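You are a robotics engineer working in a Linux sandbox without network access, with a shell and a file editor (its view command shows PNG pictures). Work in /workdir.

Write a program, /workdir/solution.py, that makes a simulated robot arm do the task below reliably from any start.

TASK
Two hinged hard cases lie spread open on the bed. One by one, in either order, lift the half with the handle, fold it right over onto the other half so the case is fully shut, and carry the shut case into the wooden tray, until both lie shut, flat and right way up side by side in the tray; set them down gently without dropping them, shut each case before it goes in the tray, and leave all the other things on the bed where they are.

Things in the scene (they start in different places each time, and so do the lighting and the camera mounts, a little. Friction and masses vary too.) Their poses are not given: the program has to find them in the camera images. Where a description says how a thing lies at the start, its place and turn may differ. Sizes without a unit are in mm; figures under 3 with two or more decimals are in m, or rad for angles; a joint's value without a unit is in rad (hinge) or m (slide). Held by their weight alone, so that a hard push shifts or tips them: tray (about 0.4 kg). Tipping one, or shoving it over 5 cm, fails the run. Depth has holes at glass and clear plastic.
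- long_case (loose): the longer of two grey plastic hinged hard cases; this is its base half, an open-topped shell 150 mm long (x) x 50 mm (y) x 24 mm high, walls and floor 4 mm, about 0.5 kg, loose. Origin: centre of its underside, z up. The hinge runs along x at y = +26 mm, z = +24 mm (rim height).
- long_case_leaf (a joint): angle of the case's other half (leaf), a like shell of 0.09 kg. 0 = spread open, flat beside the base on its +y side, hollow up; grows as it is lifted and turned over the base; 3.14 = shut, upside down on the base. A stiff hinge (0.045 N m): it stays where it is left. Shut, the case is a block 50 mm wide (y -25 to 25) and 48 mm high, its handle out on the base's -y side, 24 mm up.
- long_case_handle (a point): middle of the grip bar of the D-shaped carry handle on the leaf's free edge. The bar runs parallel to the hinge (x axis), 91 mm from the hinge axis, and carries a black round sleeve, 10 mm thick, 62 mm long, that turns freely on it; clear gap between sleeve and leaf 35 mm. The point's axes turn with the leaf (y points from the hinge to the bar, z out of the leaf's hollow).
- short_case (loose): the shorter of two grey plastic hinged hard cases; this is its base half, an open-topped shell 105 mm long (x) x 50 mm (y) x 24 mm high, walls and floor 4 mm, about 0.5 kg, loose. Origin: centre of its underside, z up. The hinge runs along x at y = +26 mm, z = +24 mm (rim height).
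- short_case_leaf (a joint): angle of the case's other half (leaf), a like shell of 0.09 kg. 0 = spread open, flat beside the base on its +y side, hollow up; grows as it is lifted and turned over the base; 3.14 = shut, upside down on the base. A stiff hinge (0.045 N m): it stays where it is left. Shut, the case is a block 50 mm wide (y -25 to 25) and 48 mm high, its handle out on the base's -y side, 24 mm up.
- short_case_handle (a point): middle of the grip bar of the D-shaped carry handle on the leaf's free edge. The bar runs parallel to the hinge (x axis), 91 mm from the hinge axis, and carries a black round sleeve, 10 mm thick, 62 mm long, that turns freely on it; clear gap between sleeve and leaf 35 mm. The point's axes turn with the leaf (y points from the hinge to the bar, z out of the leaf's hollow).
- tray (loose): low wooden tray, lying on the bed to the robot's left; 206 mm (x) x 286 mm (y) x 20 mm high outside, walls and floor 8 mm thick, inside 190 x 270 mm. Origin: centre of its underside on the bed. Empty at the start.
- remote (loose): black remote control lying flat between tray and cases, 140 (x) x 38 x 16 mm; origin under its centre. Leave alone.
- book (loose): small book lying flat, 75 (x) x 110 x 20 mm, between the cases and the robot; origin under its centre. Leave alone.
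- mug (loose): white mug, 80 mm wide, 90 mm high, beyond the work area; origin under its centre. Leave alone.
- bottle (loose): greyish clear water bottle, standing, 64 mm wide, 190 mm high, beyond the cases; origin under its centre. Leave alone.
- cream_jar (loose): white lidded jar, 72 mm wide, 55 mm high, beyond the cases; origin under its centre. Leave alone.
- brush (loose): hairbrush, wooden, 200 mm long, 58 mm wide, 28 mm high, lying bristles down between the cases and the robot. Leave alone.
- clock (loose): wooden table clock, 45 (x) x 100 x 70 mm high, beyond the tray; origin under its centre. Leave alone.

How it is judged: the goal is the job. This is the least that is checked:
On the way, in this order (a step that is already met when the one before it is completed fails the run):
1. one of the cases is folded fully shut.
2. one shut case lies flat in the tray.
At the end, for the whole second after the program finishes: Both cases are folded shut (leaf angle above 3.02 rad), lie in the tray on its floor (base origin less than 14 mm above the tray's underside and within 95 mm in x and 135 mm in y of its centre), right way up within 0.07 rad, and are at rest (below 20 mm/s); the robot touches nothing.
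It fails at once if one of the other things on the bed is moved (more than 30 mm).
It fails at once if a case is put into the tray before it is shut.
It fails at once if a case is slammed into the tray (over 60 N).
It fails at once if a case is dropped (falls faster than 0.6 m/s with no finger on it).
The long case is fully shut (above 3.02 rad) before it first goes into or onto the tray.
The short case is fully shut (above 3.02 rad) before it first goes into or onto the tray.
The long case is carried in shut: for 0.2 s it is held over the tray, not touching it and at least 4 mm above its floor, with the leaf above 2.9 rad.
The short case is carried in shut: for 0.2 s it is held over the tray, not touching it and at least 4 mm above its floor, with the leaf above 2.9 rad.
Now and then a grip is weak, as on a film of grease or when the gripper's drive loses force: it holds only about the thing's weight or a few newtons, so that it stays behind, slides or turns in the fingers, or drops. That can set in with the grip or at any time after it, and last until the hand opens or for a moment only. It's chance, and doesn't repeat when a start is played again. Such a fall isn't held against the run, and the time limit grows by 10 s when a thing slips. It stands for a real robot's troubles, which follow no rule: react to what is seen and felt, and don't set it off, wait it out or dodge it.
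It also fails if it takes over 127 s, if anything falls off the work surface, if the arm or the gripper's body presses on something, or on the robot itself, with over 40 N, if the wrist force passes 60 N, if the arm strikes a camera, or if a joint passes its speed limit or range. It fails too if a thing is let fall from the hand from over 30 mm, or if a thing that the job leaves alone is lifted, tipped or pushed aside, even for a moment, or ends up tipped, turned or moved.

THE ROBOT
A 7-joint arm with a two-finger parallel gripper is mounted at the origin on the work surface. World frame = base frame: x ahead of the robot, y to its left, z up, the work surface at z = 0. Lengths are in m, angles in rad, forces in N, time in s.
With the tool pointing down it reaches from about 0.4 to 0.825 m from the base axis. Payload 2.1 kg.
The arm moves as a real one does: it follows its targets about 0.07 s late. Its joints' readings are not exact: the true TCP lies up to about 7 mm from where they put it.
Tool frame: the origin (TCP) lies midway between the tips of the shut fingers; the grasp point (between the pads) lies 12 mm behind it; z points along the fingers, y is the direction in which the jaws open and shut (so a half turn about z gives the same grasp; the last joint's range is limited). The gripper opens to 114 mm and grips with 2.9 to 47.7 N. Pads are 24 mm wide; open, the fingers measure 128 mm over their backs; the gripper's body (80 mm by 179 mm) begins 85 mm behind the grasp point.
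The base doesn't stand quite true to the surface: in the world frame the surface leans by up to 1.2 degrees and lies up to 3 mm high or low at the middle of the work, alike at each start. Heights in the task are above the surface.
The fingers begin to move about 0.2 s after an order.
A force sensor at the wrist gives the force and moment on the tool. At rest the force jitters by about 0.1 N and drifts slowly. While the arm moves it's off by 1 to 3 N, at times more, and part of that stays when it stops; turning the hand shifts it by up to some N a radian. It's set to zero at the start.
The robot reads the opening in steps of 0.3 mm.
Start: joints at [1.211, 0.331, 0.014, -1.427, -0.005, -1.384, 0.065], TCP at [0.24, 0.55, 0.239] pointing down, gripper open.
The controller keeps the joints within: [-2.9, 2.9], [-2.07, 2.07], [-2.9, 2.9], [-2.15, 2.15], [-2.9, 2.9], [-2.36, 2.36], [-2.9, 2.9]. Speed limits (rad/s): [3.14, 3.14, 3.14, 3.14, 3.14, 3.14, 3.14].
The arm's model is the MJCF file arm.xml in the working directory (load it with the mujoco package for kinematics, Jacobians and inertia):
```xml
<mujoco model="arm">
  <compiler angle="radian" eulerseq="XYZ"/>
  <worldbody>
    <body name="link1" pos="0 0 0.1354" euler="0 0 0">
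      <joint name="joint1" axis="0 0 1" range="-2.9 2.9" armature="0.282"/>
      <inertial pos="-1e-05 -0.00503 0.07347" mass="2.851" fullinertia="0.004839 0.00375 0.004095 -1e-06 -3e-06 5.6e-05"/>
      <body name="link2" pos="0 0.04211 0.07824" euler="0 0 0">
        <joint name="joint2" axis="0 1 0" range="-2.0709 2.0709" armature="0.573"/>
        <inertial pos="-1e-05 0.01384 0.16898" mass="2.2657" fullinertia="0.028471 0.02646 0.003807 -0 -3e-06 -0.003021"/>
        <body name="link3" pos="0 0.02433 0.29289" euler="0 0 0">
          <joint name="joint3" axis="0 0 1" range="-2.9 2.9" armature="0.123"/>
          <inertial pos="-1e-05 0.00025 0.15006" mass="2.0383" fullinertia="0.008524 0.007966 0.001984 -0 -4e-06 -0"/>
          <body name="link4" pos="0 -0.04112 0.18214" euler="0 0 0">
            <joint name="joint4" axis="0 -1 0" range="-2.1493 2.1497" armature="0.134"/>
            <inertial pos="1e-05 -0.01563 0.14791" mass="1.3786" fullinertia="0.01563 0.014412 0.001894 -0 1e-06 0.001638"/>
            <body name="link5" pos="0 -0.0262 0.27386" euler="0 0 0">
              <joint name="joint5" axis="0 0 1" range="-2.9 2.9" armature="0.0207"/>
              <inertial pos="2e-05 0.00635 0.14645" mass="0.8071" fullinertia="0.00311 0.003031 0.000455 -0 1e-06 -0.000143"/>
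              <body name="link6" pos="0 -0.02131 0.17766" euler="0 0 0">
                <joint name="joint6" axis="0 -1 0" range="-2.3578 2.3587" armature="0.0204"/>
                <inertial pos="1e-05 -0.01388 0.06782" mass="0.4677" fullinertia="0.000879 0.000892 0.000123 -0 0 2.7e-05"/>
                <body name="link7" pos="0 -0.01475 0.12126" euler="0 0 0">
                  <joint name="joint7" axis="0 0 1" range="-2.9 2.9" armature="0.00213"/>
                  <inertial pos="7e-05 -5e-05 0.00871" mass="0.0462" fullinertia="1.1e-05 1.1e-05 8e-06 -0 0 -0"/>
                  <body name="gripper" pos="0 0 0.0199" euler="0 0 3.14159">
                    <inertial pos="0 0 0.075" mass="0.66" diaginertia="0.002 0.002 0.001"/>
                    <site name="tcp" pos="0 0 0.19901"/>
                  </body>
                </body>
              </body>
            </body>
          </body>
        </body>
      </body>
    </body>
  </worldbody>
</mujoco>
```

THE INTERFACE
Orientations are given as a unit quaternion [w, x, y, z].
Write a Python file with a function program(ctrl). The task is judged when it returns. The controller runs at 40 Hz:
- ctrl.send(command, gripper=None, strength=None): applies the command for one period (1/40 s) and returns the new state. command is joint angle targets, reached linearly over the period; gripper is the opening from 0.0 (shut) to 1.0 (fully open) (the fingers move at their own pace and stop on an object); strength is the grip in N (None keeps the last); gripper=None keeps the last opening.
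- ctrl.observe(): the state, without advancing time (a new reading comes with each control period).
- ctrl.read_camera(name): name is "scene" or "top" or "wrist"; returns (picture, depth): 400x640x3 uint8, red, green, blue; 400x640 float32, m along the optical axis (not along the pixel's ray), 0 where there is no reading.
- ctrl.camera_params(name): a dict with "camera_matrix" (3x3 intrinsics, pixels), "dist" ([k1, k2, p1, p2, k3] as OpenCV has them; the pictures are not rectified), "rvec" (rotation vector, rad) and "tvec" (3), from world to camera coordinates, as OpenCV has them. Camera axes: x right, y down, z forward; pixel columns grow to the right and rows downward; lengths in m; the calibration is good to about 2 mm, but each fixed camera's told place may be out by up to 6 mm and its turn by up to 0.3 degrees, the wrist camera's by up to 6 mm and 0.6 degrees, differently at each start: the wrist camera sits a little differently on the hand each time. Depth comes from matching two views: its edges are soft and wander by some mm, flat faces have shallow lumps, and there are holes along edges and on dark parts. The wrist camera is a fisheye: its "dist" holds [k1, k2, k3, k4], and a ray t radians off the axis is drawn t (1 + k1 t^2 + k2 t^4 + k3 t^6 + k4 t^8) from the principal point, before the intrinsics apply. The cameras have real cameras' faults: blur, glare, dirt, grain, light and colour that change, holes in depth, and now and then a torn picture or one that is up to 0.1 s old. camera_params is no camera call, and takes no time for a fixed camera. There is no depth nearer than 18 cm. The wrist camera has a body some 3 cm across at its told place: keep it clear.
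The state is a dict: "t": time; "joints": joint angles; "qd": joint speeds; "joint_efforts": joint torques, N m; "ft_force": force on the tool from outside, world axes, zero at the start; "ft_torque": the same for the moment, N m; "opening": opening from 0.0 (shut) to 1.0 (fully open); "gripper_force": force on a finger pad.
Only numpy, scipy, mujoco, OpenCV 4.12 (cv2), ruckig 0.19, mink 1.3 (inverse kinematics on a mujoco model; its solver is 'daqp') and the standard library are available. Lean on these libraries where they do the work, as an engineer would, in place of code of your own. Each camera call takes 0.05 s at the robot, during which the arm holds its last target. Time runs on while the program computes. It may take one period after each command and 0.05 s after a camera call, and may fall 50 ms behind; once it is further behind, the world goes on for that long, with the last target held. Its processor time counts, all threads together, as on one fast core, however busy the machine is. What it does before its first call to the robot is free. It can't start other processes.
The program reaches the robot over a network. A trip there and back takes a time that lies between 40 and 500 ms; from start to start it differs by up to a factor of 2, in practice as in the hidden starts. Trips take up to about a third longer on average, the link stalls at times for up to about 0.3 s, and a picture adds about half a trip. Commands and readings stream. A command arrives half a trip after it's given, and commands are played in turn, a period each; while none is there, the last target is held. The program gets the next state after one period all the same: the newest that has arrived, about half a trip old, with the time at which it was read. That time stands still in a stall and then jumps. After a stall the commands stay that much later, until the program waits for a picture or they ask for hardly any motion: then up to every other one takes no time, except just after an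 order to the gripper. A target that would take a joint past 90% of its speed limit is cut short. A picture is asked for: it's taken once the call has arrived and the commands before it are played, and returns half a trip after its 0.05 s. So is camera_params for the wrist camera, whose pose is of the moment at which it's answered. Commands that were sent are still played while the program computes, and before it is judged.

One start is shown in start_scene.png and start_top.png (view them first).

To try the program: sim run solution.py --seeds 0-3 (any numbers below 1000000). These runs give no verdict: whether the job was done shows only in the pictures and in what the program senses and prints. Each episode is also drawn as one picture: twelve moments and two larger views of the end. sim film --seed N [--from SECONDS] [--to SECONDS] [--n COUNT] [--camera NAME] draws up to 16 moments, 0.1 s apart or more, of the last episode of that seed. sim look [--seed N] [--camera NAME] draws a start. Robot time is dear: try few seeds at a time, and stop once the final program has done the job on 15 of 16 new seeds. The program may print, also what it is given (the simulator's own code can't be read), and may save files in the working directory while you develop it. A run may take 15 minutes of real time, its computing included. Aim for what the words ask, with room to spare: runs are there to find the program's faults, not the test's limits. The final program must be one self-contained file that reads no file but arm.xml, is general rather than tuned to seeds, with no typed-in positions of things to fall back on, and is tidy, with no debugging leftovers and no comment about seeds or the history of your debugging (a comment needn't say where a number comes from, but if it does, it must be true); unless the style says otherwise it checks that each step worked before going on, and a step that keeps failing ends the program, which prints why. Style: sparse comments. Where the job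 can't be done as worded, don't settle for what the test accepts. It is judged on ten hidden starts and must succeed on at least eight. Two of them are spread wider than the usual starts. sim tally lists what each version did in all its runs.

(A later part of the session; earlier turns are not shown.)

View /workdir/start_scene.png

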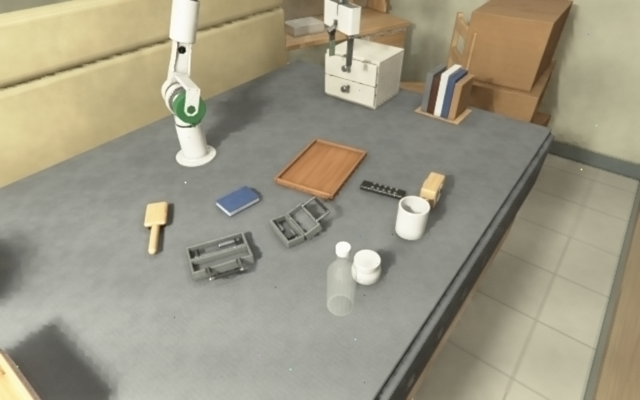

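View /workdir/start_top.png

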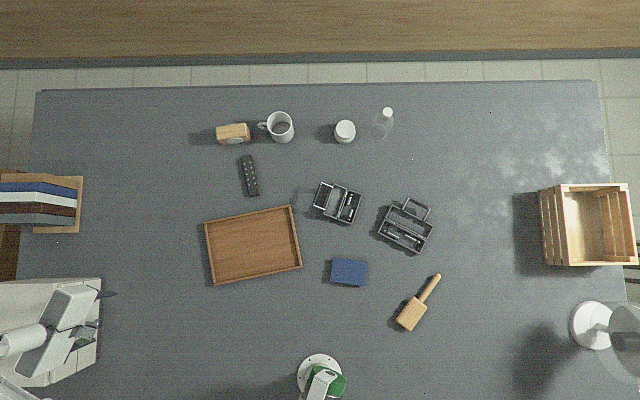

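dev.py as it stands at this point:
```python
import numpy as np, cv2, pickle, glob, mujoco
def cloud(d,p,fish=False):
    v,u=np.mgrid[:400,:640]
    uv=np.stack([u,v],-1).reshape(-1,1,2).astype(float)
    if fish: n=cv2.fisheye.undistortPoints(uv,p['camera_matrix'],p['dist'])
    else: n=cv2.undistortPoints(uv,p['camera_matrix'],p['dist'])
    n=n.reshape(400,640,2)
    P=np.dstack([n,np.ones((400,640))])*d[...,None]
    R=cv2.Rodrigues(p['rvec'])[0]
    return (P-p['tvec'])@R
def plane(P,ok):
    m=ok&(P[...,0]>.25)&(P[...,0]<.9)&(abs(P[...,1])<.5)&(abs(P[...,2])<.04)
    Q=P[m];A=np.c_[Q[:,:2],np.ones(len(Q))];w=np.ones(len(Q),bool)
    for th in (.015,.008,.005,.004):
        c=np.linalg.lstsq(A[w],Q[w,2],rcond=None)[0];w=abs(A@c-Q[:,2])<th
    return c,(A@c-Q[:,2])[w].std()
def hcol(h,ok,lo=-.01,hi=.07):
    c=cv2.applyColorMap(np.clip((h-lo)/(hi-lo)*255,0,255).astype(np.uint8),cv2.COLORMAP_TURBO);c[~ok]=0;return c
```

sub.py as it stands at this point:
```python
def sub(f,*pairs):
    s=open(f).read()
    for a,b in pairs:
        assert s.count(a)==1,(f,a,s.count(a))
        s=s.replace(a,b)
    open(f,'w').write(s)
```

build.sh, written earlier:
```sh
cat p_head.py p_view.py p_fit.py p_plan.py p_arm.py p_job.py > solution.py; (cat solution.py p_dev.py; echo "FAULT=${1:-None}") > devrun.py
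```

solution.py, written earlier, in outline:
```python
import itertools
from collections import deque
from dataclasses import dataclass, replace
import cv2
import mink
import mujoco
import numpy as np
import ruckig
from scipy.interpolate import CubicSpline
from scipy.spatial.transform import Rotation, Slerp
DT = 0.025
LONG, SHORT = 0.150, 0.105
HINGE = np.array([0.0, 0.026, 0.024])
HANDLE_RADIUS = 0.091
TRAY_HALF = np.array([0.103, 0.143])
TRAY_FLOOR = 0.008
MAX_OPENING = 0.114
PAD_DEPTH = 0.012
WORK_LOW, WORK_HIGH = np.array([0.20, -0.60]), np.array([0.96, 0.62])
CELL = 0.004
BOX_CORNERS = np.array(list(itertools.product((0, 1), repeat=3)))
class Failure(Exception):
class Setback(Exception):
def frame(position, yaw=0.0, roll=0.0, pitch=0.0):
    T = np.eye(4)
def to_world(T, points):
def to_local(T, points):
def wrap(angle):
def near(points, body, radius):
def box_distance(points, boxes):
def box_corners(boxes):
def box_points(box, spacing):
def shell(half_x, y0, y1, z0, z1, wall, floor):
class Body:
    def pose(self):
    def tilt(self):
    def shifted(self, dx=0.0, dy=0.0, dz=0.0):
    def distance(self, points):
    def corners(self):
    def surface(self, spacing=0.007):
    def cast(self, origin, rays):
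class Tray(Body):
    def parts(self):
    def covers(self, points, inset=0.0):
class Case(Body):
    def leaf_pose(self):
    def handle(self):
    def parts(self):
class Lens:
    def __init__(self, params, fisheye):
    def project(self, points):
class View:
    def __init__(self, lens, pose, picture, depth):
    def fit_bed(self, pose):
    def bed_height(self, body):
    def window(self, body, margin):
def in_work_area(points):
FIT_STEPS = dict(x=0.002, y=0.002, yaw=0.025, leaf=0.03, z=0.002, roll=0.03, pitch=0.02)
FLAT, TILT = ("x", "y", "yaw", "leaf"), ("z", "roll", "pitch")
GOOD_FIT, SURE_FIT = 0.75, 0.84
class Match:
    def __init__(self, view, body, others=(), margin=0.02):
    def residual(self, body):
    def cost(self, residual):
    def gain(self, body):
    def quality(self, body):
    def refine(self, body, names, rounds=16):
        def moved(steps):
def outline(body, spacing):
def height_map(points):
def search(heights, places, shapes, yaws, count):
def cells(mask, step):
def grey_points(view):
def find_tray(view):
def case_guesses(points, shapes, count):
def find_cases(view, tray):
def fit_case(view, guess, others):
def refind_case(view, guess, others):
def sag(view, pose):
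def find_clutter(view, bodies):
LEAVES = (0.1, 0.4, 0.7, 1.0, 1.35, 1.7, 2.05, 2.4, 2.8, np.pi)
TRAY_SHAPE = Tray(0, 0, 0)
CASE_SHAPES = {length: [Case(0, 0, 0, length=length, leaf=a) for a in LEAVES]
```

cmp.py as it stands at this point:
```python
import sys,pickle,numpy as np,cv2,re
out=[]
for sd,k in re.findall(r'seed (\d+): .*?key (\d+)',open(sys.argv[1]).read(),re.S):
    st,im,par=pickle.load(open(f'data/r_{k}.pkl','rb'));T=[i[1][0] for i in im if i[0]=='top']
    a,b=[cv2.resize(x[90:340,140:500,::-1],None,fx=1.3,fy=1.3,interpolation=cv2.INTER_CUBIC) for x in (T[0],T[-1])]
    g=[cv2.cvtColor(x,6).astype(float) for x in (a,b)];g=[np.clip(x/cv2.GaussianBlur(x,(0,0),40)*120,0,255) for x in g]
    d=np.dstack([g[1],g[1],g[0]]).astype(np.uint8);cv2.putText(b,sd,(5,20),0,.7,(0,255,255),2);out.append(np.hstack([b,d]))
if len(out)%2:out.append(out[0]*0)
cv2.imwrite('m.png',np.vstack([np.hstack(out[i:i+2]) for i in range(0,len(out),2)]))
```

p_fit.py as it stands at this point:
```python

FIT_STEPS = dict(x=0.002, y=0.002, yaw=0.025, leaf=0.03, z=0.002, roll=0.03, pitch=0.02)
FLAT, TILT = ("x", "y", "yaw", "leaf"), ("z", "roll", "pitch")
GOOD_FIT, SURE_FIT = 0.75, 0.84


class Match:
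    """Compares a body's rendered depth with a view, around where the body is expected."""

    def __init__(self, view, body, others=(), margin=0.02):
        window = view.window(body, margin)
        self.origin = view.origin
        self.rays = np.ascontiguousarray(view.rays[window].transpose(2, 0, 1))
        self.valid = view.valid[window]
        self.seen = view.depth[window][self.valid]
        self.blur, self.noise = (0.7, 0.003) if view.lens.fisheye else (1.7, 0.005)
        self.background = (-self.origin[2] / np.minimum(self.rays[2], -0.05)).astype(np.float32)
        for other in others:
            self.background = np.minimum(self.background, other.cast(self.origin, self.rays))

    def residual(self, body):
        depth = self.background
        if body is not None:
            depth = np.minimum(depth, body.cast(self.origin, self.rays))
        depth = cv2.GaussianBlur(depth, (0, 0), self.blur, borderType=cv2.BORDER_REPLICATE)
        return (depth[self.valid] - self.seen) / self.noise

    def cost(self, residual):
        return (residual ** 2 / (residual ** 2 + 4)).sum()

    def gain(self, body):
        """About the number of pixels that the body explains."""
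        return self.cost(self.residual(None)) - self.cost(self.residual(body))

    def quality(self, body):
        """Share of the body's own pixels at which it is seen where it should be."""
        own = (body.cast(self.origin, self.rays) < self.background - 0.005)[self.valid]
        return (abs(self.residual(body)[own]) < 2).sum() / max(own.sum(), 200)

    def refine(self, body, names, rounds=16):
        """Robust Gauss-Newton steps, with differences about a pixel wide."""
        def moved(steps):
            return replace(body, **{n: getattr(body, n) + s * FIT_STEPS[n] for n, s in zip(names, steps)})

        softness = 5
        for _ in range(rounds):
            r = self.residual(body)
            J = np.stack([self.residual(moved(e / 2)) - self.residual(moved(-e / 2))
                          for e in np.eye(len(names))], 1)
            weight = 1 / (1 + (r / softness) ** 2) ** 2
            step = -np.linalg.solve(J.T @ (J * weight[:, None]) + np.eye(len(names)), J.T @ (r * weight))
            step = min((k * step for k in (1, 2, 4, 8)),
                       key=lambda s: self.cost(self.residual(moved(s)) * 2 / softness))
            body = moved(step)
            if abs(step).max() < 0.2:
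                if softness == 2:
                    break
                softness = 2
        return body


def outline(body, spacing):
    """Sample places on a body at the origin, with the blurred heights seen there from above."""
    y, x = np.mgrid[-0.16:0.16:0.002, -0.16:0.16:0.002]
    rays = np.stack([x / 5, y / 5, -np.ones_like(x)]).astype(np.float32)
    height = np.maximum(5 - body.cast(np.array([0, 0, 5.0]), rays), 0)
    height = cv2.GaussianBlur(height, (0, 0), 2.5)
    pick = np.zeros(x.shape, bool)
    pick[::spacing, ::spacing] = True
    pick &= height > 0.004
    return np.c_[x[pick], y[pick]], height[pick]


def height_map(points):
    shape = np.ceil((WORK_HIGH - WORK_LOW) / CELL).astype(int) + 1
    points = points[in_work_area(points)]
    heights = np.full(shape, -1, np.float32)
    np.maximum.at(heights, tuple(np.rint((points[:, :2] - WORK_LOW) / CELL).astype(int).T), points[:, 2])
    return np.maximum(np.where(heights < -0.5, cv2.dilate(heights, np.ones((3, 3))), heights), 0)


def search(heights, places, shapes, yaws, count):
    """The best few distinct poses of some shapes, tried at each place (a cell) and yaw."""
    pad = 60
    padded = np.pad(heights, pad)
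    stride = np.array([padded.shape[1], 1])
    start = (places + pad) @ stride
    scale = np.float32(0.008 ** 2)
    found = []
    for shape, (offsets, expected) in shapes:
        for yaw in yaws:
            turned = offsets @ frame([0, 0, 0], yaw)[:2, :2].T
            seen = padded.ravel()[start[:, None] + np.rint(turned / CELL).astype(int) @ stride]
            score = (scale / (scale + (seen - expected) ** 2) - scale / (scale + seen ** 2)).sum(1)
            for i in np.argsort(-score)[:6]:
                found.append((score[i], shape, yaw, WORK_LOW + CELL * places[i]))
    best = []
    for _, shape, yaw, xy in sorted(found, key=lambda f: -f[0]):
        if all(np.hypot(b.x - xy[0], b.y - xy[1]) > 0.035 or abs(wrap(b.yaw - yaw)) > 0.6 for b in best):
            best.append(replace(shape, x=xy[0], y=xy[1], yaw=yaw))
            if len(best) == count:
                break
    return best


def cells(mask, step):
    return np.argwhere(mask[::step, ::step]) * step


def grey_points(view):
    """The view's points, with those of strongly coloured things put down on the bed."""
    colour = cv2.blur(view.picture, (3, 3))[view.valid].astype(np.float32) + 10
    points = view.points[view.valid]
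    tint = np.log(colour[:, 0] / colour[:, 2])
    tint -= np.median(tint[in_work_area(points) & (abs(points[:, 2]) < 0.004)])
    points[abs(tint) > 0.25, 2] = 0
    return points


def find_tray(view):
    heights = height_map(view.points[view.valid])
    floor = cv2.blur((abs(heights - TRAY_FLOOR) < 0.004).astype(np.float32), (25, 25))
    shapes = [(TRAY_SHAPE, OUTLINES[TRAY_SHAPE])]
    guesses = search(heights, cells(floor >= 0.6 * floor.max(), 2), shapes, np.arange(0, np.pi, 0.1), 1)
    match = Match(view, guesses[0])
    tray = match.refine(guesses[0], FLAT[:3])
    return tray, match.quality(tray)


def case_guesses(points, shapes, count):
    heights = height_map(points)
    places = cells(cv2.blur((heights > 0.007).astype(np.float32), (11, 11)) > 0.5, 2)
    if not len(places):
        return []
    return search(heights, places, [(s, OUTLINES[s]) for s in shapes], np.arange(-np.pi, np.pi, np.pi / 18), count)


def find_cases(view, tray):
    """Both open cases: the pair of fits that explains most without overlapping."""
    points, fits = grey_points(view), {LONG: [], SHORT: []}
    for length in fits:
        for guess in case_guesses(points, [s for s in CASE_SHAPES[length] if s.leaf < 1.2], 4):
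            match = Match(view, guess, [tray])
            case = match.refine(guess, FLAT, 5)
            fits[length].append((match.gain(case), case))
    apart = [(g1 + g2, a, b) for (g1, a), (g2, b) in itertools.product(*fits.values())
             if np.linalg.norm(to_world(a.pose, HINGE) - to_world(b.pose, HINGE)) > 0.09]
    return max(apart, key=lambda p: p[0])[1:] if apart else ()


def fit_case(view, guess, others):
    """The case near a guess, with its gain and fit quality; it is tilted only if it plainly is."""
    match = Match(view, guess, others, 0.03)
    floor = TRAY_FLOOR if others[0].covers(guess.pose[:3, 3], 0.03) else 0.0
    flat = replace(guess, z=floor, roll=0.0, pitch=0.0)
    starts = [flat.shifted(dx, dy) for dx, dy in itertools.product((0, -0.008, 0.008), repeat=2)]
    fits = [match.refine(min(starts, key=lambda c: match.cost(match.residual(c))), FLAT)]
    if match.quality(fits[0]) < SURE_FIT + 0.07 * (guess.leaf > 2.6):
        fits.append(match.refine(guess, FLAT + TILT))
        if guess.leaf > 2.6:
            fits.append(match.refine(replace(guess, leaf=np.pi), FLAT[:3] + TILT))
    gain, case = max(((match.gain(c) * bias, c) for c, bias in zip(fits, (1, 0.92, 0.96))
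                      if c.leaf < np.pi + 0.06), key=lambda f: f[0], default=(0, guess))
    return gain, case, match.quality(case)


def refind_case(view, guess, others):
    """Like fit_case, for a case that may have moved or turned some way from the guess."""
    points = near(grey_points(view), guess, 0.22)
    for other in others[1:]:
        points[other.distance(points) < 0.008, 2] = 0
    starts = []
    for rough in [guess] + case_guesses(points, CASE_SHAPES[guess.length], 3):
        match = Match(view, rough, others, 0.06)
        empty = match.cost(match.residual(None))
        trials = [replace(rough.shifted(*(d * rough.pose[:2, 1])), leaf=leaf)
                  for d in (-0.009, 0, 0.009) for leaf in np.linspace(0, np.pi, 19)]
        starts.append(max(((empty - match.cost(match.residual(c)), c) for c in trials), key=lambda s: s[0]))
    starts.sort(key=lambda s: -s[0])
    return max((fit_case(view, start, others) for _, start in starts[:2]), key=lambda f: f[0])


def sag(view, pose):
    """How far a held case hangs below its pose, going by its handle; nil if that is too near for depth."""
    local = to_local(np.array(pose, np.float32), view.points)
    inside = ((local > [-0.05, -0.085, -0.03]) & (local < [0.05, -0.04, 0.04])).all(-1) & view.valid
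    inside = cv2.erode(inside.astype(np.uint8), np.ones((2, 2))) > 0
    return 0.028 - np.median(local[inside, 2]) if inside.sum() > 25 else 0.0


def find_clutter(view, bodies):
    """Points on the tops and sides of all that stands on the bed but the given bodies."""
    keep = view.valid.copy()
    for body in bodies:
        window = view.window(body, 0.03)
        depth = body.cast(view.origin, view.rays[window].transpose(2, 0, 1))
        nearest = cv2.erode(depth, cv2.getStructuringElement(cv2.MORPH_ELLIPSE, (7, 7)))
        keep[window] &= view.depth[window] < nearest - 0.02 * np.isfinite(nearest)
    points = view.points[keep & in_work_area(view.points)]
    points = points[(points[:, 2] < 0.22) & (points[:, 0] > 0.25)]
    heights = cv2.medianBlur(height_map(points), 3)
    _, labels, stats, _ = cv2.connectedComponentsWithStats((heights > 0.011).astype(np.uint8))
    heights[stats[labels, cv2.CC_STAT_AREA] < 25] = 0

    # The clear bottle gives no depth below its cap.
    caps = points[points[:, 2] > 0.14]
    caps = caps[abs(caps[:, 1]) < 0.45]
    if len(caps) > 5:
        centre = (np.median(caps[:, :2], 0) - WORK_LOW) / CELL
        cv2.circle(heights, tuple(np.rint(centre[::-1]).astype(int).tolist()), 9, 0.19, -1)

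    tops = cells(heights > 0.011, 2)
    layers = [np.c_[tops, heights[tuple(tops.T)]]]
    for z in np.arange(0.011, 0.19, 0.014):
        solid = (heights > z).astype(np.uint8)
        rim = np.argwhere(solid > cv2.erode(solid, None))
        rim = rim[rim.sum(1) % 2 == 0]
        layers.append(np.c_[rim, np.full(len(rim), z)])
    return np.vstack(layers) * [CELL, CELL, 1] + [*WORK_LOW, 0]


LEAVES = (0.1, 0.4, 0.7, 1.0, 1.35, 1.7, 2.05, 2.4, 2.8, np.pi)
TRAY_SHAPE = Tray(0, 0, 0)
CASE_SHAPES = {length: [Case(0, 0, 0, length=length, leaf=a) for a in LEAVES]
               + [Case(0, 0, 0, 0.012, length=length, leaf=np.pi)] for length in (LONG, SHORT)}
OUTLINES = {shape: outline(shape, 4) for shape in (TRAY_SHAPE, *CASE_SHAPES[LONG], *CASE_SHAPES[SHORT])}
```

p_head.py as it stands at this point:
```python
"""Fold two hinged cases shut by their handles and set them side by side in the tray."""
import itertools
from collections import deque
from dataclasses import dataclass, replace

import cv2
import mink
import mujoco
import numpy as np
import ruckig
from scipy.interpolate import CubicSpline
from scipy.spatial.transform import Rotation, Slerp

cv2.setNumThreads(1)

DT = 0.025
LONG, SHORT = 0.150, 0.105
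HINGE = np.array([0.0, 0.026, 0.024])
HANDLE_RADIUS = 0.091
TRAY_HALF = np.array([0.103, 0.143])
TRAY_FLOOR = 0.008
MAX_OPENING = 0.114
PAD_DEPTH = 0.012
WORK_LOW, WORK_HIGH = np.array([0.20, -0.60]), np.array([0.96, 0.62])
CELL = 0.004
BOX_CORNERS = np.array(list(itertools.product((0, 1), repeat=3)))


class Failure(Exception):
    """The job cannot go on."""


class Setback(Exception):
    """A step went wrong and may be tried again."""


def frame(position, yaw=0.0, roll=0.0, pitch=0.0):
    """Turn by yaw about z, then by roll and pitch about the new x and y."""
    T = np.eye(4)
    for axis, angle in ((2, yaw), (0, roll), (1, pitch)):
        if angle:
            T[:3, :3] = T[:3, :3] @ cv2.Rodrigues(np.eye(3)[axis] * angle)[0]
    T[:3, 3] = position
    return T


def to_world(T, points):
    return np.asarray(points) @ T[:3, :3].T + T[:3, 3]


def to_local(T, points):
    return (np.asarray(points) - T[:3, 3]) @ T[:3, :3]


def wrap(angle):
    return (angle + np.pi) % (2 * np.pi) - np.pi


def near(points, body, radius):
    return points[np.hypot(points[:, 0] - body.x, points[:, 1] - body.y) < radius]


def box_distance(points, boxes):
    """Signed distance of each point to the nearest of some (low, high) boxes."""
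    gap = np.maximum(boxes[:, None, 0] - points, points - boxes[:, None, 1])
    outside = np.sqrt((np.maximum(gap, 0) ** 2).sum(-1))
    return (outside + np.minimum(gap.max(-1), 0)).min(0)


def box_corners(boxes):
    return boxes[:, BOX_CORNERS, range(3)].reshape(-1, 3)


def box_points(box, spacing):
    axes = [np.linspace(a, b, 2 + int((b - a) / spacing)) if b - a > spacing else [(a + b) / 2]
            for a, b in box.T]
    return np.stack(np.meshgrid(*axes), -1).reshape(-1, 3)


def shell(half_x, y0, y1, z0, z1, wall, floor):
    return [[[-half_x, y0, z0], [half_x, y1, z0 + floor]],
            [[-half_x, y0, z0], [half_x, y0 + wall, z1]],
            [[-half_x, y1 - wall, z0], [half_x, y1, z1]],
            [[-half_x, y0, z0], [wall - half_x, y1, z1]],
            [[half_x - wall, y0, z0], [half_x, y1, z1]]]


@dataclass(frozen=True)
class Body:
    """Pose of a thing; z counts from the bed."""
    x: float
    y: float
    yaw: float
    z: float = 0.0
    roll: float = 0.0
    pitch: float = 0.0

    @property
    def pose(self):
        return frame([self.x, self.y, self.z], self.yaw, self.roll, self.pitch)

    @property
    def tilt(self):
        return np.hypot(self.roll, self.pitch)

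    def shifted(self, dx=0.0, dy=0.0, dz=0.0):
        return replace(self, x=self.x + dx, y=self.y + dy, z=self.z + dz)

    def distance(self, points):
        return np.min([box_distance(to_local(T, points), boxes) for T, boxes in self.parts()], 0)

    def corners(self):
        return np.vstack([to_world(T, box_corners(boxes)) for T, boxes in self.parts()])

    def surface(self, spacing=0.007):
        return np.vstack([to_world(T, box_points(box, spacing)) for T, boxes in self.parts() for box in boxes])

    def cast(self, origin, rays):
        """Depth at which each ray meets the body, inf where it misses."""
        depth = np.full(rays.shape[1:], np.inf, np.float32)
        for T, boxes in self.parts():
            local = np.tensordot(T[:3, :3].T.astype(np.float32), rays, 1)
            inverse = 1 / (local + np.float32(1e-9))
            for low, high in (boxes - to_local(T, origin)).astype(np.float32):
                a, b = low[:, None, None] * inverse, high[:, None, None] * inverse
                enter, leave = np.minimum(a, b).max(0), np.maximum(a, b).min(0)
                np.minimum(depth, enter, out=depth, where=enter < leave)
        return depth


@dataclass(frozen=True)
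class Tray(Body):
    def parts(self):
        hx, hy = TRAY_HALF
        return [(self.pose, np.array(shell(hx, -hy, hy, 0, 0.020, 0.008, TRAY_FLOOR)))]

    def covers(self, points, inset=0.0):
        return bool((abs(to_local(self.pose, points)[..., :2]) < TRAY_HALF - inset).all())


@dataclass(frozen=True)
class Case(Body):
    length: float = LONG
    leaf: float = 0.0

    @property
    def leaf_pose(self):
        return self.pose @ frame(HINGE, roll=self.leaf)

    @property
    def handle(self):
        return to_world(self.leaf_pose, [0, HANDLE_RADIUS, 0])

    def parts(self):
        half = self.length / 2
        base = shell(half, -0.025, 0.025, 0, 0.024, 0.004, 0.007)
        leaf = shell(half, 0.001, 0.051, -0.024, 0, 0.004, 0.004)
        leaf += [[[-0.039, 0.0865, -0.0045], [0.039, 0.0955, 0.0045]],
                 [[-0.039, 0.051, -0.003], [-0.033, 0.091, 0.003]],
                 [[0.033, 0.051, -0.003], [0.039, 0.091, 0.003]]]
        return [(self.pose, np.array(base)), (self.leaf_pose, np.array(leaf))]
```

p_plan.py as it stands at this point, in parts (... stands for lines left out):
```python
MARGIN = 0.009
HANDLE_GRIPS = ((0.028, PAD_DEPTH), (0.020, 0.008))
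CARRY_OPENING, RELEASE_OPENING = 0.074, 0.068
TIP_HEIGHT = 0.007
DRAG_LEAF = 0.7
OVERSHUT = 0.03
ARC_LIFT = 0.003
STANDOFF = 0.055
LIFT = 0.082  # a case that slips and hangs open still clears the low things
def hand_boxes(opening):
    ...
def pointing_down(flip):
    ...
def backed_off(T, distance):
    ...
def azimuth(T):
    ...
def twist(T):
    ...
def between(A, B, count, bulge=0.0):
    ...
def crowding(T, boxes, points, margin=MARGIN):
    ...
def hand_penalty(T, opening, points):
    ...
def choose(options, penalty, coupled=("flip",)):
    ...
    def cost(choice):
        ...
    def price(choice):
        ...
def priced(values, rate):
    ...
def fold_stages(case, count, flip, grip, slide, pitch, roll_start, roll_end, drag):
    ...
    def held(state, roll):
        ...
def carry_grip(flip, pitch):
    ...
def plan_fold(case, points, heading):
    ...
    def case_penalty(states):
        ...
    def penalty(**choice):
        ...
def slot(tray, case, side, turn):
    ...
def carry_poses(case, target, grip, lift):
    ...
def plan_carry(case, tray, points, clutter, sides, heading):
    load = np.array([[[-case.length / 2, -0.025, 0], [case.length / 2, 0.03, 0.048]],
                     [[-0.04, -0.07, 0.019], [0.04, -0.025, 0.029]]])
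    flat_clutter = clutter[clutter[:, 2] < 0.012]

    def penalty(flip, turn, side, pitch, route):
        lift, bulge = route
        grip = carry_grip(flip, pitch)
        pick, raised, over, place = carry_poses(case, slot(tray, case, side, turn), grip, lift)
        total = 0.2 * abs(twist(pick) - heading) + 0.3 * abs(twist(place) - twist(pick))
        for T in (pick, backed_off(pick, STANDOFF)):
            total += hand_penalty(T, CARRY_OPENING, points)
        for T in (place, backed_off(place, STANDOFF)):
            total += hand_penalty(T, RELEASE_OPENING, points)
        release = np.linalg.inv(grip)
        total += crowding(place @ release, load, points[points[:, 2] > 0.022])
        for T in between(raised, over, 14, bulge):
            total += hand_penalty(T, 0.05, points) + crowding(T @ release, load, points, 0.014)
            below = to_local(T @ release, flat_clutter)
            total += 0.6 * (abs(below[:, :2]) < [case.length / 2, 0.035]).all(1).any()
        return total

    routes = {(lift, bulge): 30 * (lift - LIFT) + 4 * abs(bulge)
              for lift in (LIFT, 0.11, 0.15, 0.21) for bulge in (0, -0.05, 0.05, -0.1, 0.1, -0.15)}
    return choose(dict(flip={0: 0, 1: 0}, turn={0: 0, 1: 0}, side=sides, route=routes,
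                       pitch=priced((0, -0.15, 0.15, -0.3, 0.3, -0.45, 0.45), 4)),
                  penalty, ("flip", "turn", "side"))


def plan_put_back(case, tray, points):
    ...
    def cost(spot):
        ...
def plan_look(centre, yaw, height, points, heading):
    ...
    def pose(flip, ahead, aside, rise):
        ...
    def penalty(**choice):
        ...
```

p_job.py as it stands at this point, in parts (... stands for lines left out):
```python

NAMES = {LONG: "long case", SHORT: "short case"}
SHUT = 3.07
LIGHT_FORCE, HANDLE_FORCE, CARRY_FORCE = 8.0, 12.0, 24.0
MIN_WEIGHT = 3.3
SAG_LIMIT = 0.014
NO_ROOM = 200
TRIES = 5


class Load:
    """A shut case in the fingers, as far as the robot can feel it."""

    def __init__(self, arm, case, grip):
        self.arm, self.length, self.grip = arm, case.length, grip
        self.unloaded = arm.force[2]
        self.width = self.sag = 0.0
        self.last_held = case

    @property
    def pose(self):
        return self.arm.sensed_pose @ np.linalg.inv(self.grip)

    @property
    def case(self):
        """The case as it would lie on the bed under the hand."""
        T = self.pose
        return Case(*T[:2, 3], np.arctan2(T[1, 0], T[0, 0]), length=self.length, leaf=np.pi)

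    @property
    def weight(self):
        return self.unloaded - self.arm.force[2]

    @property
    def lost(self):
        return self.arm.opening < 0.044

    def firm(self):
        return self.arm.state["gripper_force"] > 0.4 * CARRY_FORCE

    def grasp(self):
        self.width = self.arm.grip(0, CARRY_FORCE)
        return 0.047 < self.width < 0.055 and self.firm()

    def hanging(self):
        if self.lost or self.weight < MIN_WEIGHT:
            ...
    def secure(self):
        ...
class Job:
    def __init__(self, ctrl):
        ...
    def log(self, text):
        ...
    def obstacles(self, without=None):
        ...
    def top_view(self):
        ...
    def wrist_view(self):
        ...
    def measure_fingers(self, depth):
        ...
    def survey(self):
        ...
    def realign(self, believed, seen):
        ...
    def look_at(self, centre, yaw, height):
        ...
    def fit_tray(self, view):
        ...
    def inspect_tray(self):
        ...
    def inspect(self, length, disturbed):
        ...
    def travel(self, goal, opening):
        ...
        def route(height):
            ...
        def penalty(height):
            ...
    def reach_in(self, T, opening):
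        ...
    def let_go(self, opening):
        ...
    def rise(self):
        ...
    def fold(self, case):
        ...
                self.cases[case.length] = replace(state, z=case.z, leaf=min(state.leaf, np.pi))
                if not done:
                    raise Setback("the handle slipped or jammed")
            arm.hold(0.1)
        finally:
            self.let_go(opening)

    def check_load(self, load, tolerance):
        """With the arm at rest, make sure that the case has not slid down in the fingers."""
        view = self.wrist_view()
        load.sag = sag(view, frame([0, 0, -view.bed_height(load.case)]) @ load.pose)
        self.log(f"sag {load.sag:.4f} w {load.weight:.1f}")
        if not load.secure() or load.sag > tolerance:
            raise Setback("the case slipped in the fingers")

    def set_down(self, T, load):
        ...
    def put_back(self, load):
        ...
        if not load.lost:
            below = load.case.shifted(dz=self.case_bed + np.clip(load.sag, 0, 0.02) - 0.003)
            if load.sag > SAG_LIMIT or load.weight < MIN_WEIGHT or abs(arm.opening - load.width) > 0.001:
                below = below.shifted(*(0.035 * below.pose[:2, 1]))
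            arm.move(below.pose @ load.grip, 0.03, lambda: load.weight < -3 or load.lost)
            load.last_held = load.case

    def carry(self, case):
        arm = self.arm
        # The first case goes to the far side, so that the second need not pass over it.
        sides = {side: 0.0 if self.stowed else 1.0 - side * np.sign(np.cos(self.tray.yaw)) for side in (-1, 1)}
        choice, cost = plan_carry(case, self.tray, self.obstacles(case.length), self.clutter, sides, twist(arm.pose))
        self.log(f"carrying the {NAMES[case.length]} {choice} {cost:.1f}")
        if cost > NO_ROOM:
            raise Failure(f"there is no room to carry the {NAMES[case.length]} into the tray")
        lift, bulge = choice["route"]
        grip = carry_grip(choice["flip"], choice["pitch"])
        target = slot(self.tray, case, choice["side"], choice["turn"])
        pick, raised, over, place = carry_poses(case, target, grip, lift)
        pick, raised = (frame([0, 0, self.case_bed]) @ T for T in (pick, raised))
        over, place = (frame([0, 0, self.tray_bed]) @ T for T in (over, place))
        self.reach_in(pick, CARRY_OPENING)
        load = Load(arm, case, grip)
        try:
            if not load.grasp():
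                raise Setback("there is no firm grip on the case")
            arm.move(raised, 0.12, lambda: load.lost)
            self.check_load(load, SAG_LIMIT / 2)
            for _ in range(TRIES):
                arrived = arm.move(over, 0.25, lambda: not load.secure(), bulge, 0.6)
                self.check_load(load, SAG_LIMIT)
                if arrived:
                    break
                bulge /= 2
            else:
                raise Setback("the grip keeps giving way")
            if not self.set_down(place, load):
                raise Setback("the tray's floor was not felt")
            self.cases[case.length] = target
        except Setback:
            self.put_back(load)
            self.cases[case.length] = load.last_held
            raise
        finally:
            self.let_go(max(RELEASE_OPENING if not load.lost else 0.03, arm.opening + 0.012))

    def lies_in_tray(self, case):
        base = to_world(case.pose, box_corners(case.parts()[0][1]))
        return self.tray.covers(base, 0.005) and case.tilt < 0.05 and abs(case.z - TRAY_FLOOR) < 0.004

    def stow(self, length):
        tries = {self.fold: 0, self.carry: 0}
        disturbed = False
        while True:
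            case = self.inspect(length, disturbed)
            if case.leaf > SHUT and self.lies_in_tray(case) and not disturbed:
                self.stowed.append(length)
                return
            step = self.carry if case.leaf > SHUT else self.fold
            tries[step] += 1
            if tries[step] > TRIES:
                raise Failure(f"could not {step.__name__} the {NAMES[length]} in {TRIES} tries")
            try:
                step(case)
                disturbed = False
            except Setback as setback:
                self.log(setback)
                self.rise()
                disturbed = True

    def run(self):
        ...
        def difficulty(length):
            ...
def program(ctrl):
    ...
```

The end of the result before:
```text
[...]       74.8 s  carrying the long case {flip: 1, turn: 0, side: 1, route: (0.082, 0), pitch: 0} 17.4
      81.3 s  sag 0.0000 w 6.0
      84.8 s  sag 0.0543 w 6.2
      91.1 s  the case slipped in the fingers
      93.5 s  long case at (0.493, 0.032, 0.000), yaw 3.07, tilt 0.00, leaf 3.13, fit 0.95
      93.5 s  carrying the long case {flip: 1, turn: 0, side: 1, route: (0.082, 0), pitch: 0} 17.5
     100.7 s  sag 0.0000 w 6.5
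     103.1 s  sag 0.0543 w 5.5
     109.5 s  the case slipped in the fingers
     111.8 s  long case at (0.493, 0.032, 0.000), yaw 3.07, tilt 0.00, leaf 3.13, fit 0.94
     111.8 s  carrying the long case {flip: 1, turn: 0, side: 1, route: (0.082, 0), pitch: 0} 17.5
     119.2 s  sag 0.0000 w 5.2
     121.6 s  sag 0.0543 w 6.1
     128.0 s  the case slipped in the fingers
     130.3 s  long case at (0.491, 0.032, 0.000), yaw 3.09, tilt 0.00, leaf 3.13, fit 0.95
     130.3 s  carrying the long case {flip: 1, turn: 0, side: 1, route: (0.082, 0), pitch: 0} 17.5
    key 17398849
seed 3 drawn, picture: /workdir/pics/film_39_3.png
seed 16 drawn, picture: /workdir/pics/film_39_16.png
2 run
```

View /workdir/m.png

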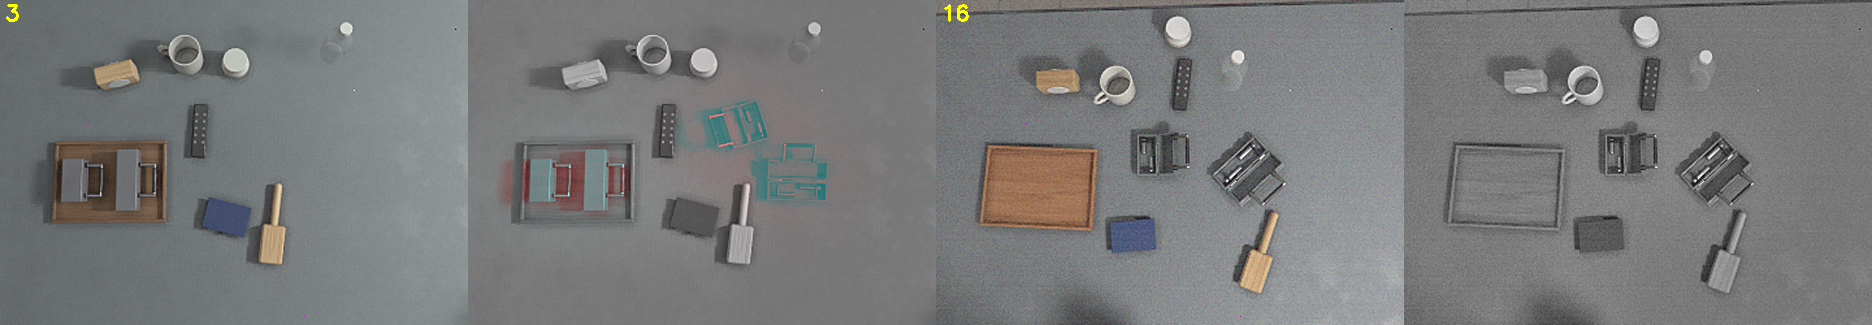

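```bash
cd /workdir; cat > t9.py <<'E'
import pickle,sys,numpy as np,cv2
from dev import hcol
o=[]
for k in sys.argv[1:]:
  st,im,par=pickle.load(open(f'data/r_{k}.pkl','rb'))
  for n,(p,d),s in im:
    if n=='wrist' and .38<s['opening']<.52:
        a=np.vstack([p[120:270,220:420,::-1],hcol(d,d>0,.17,.25)[120:270,220:420]]);cv2.putText(a,'%.1f'%s['t'],(2,12),0,.4,(0,255,255));o.append(a)
o=o[:12];o+=[o[0]*0]*(-len(o)%6)
cv2.imwrite('m.png',cv2.resize(np.vstack([np.hstack(o[i:i+6]) for i in range(0,len(o),6)]),None,fx=1.6,fy=1.6,interpolation=0))
E
python t9.py 17513969 17398849
```

View /workdir/m.png

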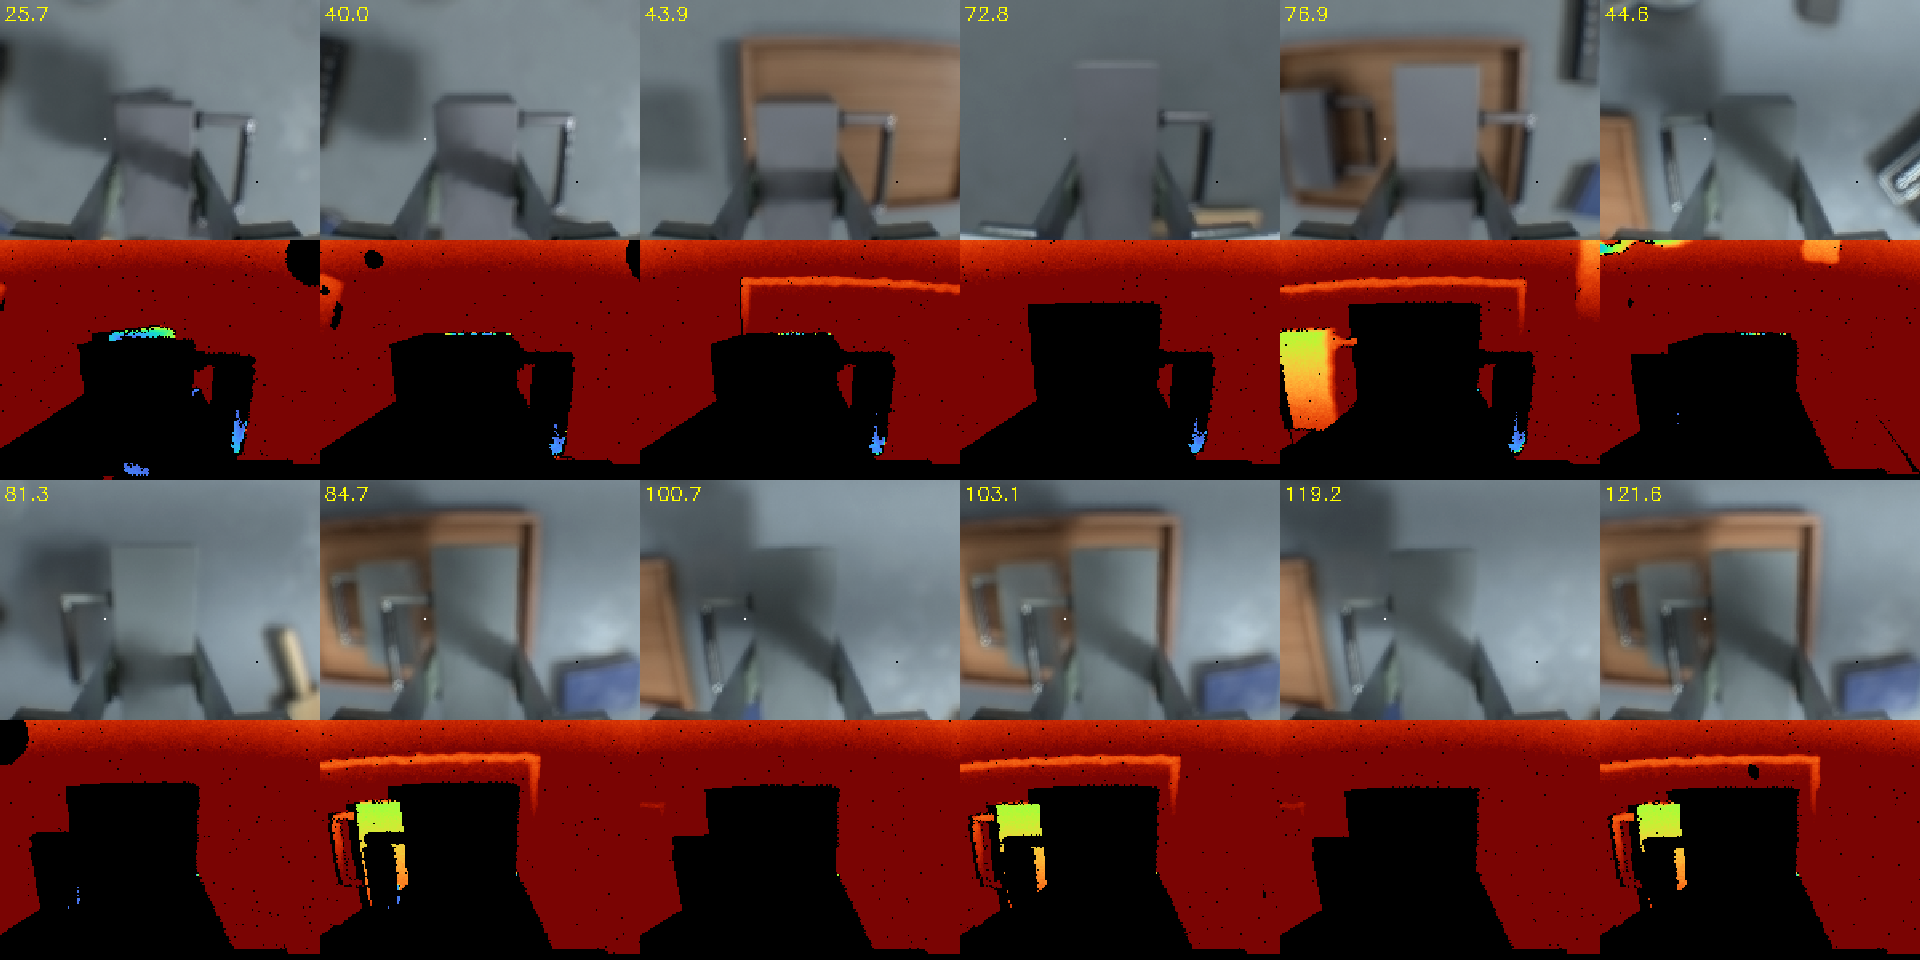

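```bash
cd /workdir; python - <<'E'
from sub import sub
s=open('p_fit.py').read()
a=s.index('def sag(');b=s.index('def find_clutter')
s=s[:a]+'''def stray_pixels(view, pose, length, obstacles):
    """Count pixels round a held case that lie off its surface, as they do once it slides or hangs open."""
    local = to_local(pose.astype(np.float32), view.points)
    low, high = [-length / 2 - 0.02, -0.085, -0.015], [length / 2 + 0.02, 0.06, 0.055]
    stray = view.valid & ((local > low) & (local < high)).all(-1)
    local = local[stray]
    finger = (abs(local[:, 0]) < 0.022) & (abs(abs(local[:, 1]) - 0.029) < 0.009)
    stray[stray] = ((abs(box_distance(local, shut_boxes(length))) > 0.005) & ~finger
                    & (KDTree(obstacles).query(view.points[stray])[0] > 0.018))
    return int(cv2.erode(stray.astype(np.uint8), np.ones((2, 2))).sum())


'''+s[b:]
open('p_fit.py','w').write(s)
sub('p_head.py',('from scipy.spatial.transform','from scipy.spatial import KDTree\nfrom scipy.spatial.transform'),
('@dataclass(frozen=True)\nclass Body','''def shut_boxes(length):
    return np.array([[[-length / 2, -0.025, 0], [length / 2, 0.026, 0.048]],
                     [[-0.04, -0.07, 0.019], [0.04, -0.025, 0.029]]])


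@dataclass(frozen=True)
class Body'''))
sub('p_plan.py',('''    load = np.array([[[-case.length / 2, -0.025, 0], [case.length / 2, 0.03, 0.048]],
                     [[-0.04, -0.07, 0.019], [0.04, -0.025, 0.029]]])
''','''    load = shut_boxes(case.length)
'''))
s=open('p_job.py').read()
a=s.index('class Load');b=s.index('class Job')
s=s[:a]+'''class Load:
    """A shut case in the fingers, as far as the robot can feel it."""

    def __init__(self, arm, case, grip):
        self.arm, self.length, self.grip = arm, case.length, grip
        self.last_held = case
        self.width = arm.grip(0, CARRY_FORCE)

    @property
    def pose(self):
        return self.arm.sensed_pose @ np.linalg.inv(self.grip)

    @property
    def below(self):
        """The case as it would lie on the bed under the hand."""
        T = self.pose
        return Case(*T[:2, 3], np.arctan2(T[1, 0], T[0, 0]), length=self.length, leaf=np.pi)

    def lost(self):
        if self.arm.opening < 0.044:
            return True
        self.last_held = self.below
        return False

    def slipping(self):
        return (self.lost() or self.arm.opening > self.width + 0.001
                or self.arm.state["gripper_force"] < 0.4 * CARRY_FORCE)


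'''+s[b:]
a=s.index('    def check_load(');b=s.index('    def carry(')
s=s[:a]+'''    def check_load(self, load):
        """Make sure, by feel and by sight, that the case still sits in the fingers as it was gripped."""
        for _ in range(2):
            view = self.wrist_view()
            if load.slipping():
                break
            pose = frame([0, 0, -view.bed_height(load.below)]) @ load.pose
            n = stray_pixels(view, pose, load.length, self.obstacles(load.length))
            self.log(f"stray {n}")
            if n < STRAY_LIMIT:
                return
        raise Setback("the case slipped")

    def set_down(self, T, load):
        """Lower the case to T, and on until its weight is taken."""
        arm = self.arm
        hanging, needed = arm.force[2], 4.0

        def landed():
            return load.lost() or arm.force[2] - hanging > needed

        close = frame([0, 0, 0.005]) @ T
        if not arm.move(close, 0.07, landed, ramp=0.3):
            # Touched early: in a light grip the case can level itself and slide back up.
            arm.send(strength=LIGHT_FORCE)
            needed = 12.0
            arm.move(close, 0.015, landed, ramp=0.15)
        if arm.move(frame([0, 0, -0.012]) @ T, 0.005, landed, ramp=0.1):
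            arm.settle()
        if load.lost() or arm.force[2] - hanging < 4.0:
            raise Setback("the case was not felt to stand on the tray")
        rest = arm.pose
        rest[2, 3] = max(rest[2, 3], arm.sensed_pose[2, 3] - 0.001)
        arm.move(rest, 0.03, ramp=0.1)

    def put_back(self, load):
        """Get a slipping case on to bare bed, hinge first, so that it lands flat even if it hangs open."""
        arm = self.arm
        spot = plan_put_back(load.below, self.tray, self.obstacles(load.length))
        height = max(load.pose[2, 3], LIFT)
        for body, z in ((load.below, height), (spot, height), (spot, 0.06)):
            if not arm.move(replace(body, z=z).pose @ load.grip, 0.2, load.lost):
                return
        arm.settle()
        hanging = arm.force[2]
        end = spot.shifted(*(0.04 * spot.pose[:2, 1]), self.case_bed - 0.002)
        arm.move(end.pose @ load.grip, 0.035, lambda: load.lost() or arm.force[2] - hanging > 9)

'''+s[b:]
a=s.index('        load = Load(arm, case, grip)');b=s.index('    def lies_in_tray')
s=s[:a]+'''        load = Load(arm, case, grip)
        if not 0.047 < load.width < 0.055 or load.slipping():
            self.let_go(CARRY_OPENING)
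            raise Setback("there is no firm grip on the case")
        try:
            arm.move(raised, 0.12, load.lost)
            self.check_load(load)
            for _ in range(TRIES):
                arrived = arm.move(over, 0.25, load.slipping, bulge, 0.6)
                self.check_load(load)
                if arrived:
                    break
                bulge /= 2
            else:
                raise Setback("the grip keeps giving way")
            self.set_down(place, load)
        except Setback:
            if not load.lost():
                self.put_back(load)
            self.cases[case.length] = load.last_held
            self.let_go(arm.opening + 0.018)
            raise
        self.cases[case.length] = target
        self.let_go(RELEASE_OPENING)

'''+s[b:]
s=s.replace('MIN_WEIGHT = 3.3\nSAG_LIMIT = 0.014','STRAY_LIMIT = 30')
open('p_job.py','w').write(s)
sub('p_job.py',('''        disturbed = False
        while True:''','''        disturbed = placed = False
        while True:'''),('self.lies_in_tray(case) and not disturbed:','self.lies_in_tray(case) and placed:'),
('''                disturbed = False
            except''','''                disturbed, placed = False, placed or step == self.carry
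            except'''),('''                disturbed = True
''','''                disturbed, placed = True, False
'''))
E
sh build.sh; cat > t10.py <<'E'
from solution import *
import pickle,core0,sys,time
for k,Ls,fl in (('17513969',[SHORT]*3+[LONG]*2,0),('17398849',[SHORT]+[LONG]*6,1)):
  st,im,par=pickle.load(open(f'data/r_{k}.pkl','rb'));l=Lens(par['wrist'],1);mount=np.linalg.inv(core0.fk(st[0][3]['joints']))@l.pose
  j=Job.__new__(Job);j.wrist_lens=l;j.mount=mount;j.finger_offsets=[]
  class A:opening=.114
  j.arm=A
  for w in im:
    if w[0]=='wrist' and w[2]['opening']>.98:j.measure_fingers(w[1][1])
  print(np.round(np.array(j.finger_offsets)*1000,1))
  for w,L in zip([w for w in im if w[0]=='wrist' and .38<w[2]['opening']<.52],Ls):
    T=core0.fk(w[2]['joints']);v=View(l,T@frame([0,-np.median(j.finger_offsets),0])@mount,*w[1]);P=T@np.linalg.inv(carry_grip(fl,0));P[2,3]-=v.plane@[*P[:2,3],1]
    t=time.time();print(k,'%.1f'%w[2]['t'],stray_pixels(v,P,L,np.zeros((1,3))),time.time()-t)
E
python t10.py
```

```text
[1.1 0.9 1.3 1.1 1.1 1.7 1.1 1.4]
17513969 25.7 38 0.014883756637573242
17513969 40.0 0 0.014269828796386719
17513969 43.9 0 0.013924837112426758
17513969 72.8 0 0.014868736267089844
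17513969 76.9 0 0.01687169075012207
[0.5 0.4 0.4 0.4 0.6 0.1 0.3 0.5 0.3 0.6 0.4 0.3]
17398849 44.6 0 0.015405416488647461
17398849 81.3 0 0.014822006225585938
17398849 84.7 0 0.014805078506469727
17398849 100.7 0 0.014657258987426758
17398849 103.1 0 0.013209342956542969
17398849 119.2 0 0.013111114501953125
17398849 121.6 0 0.014517545700073242
```

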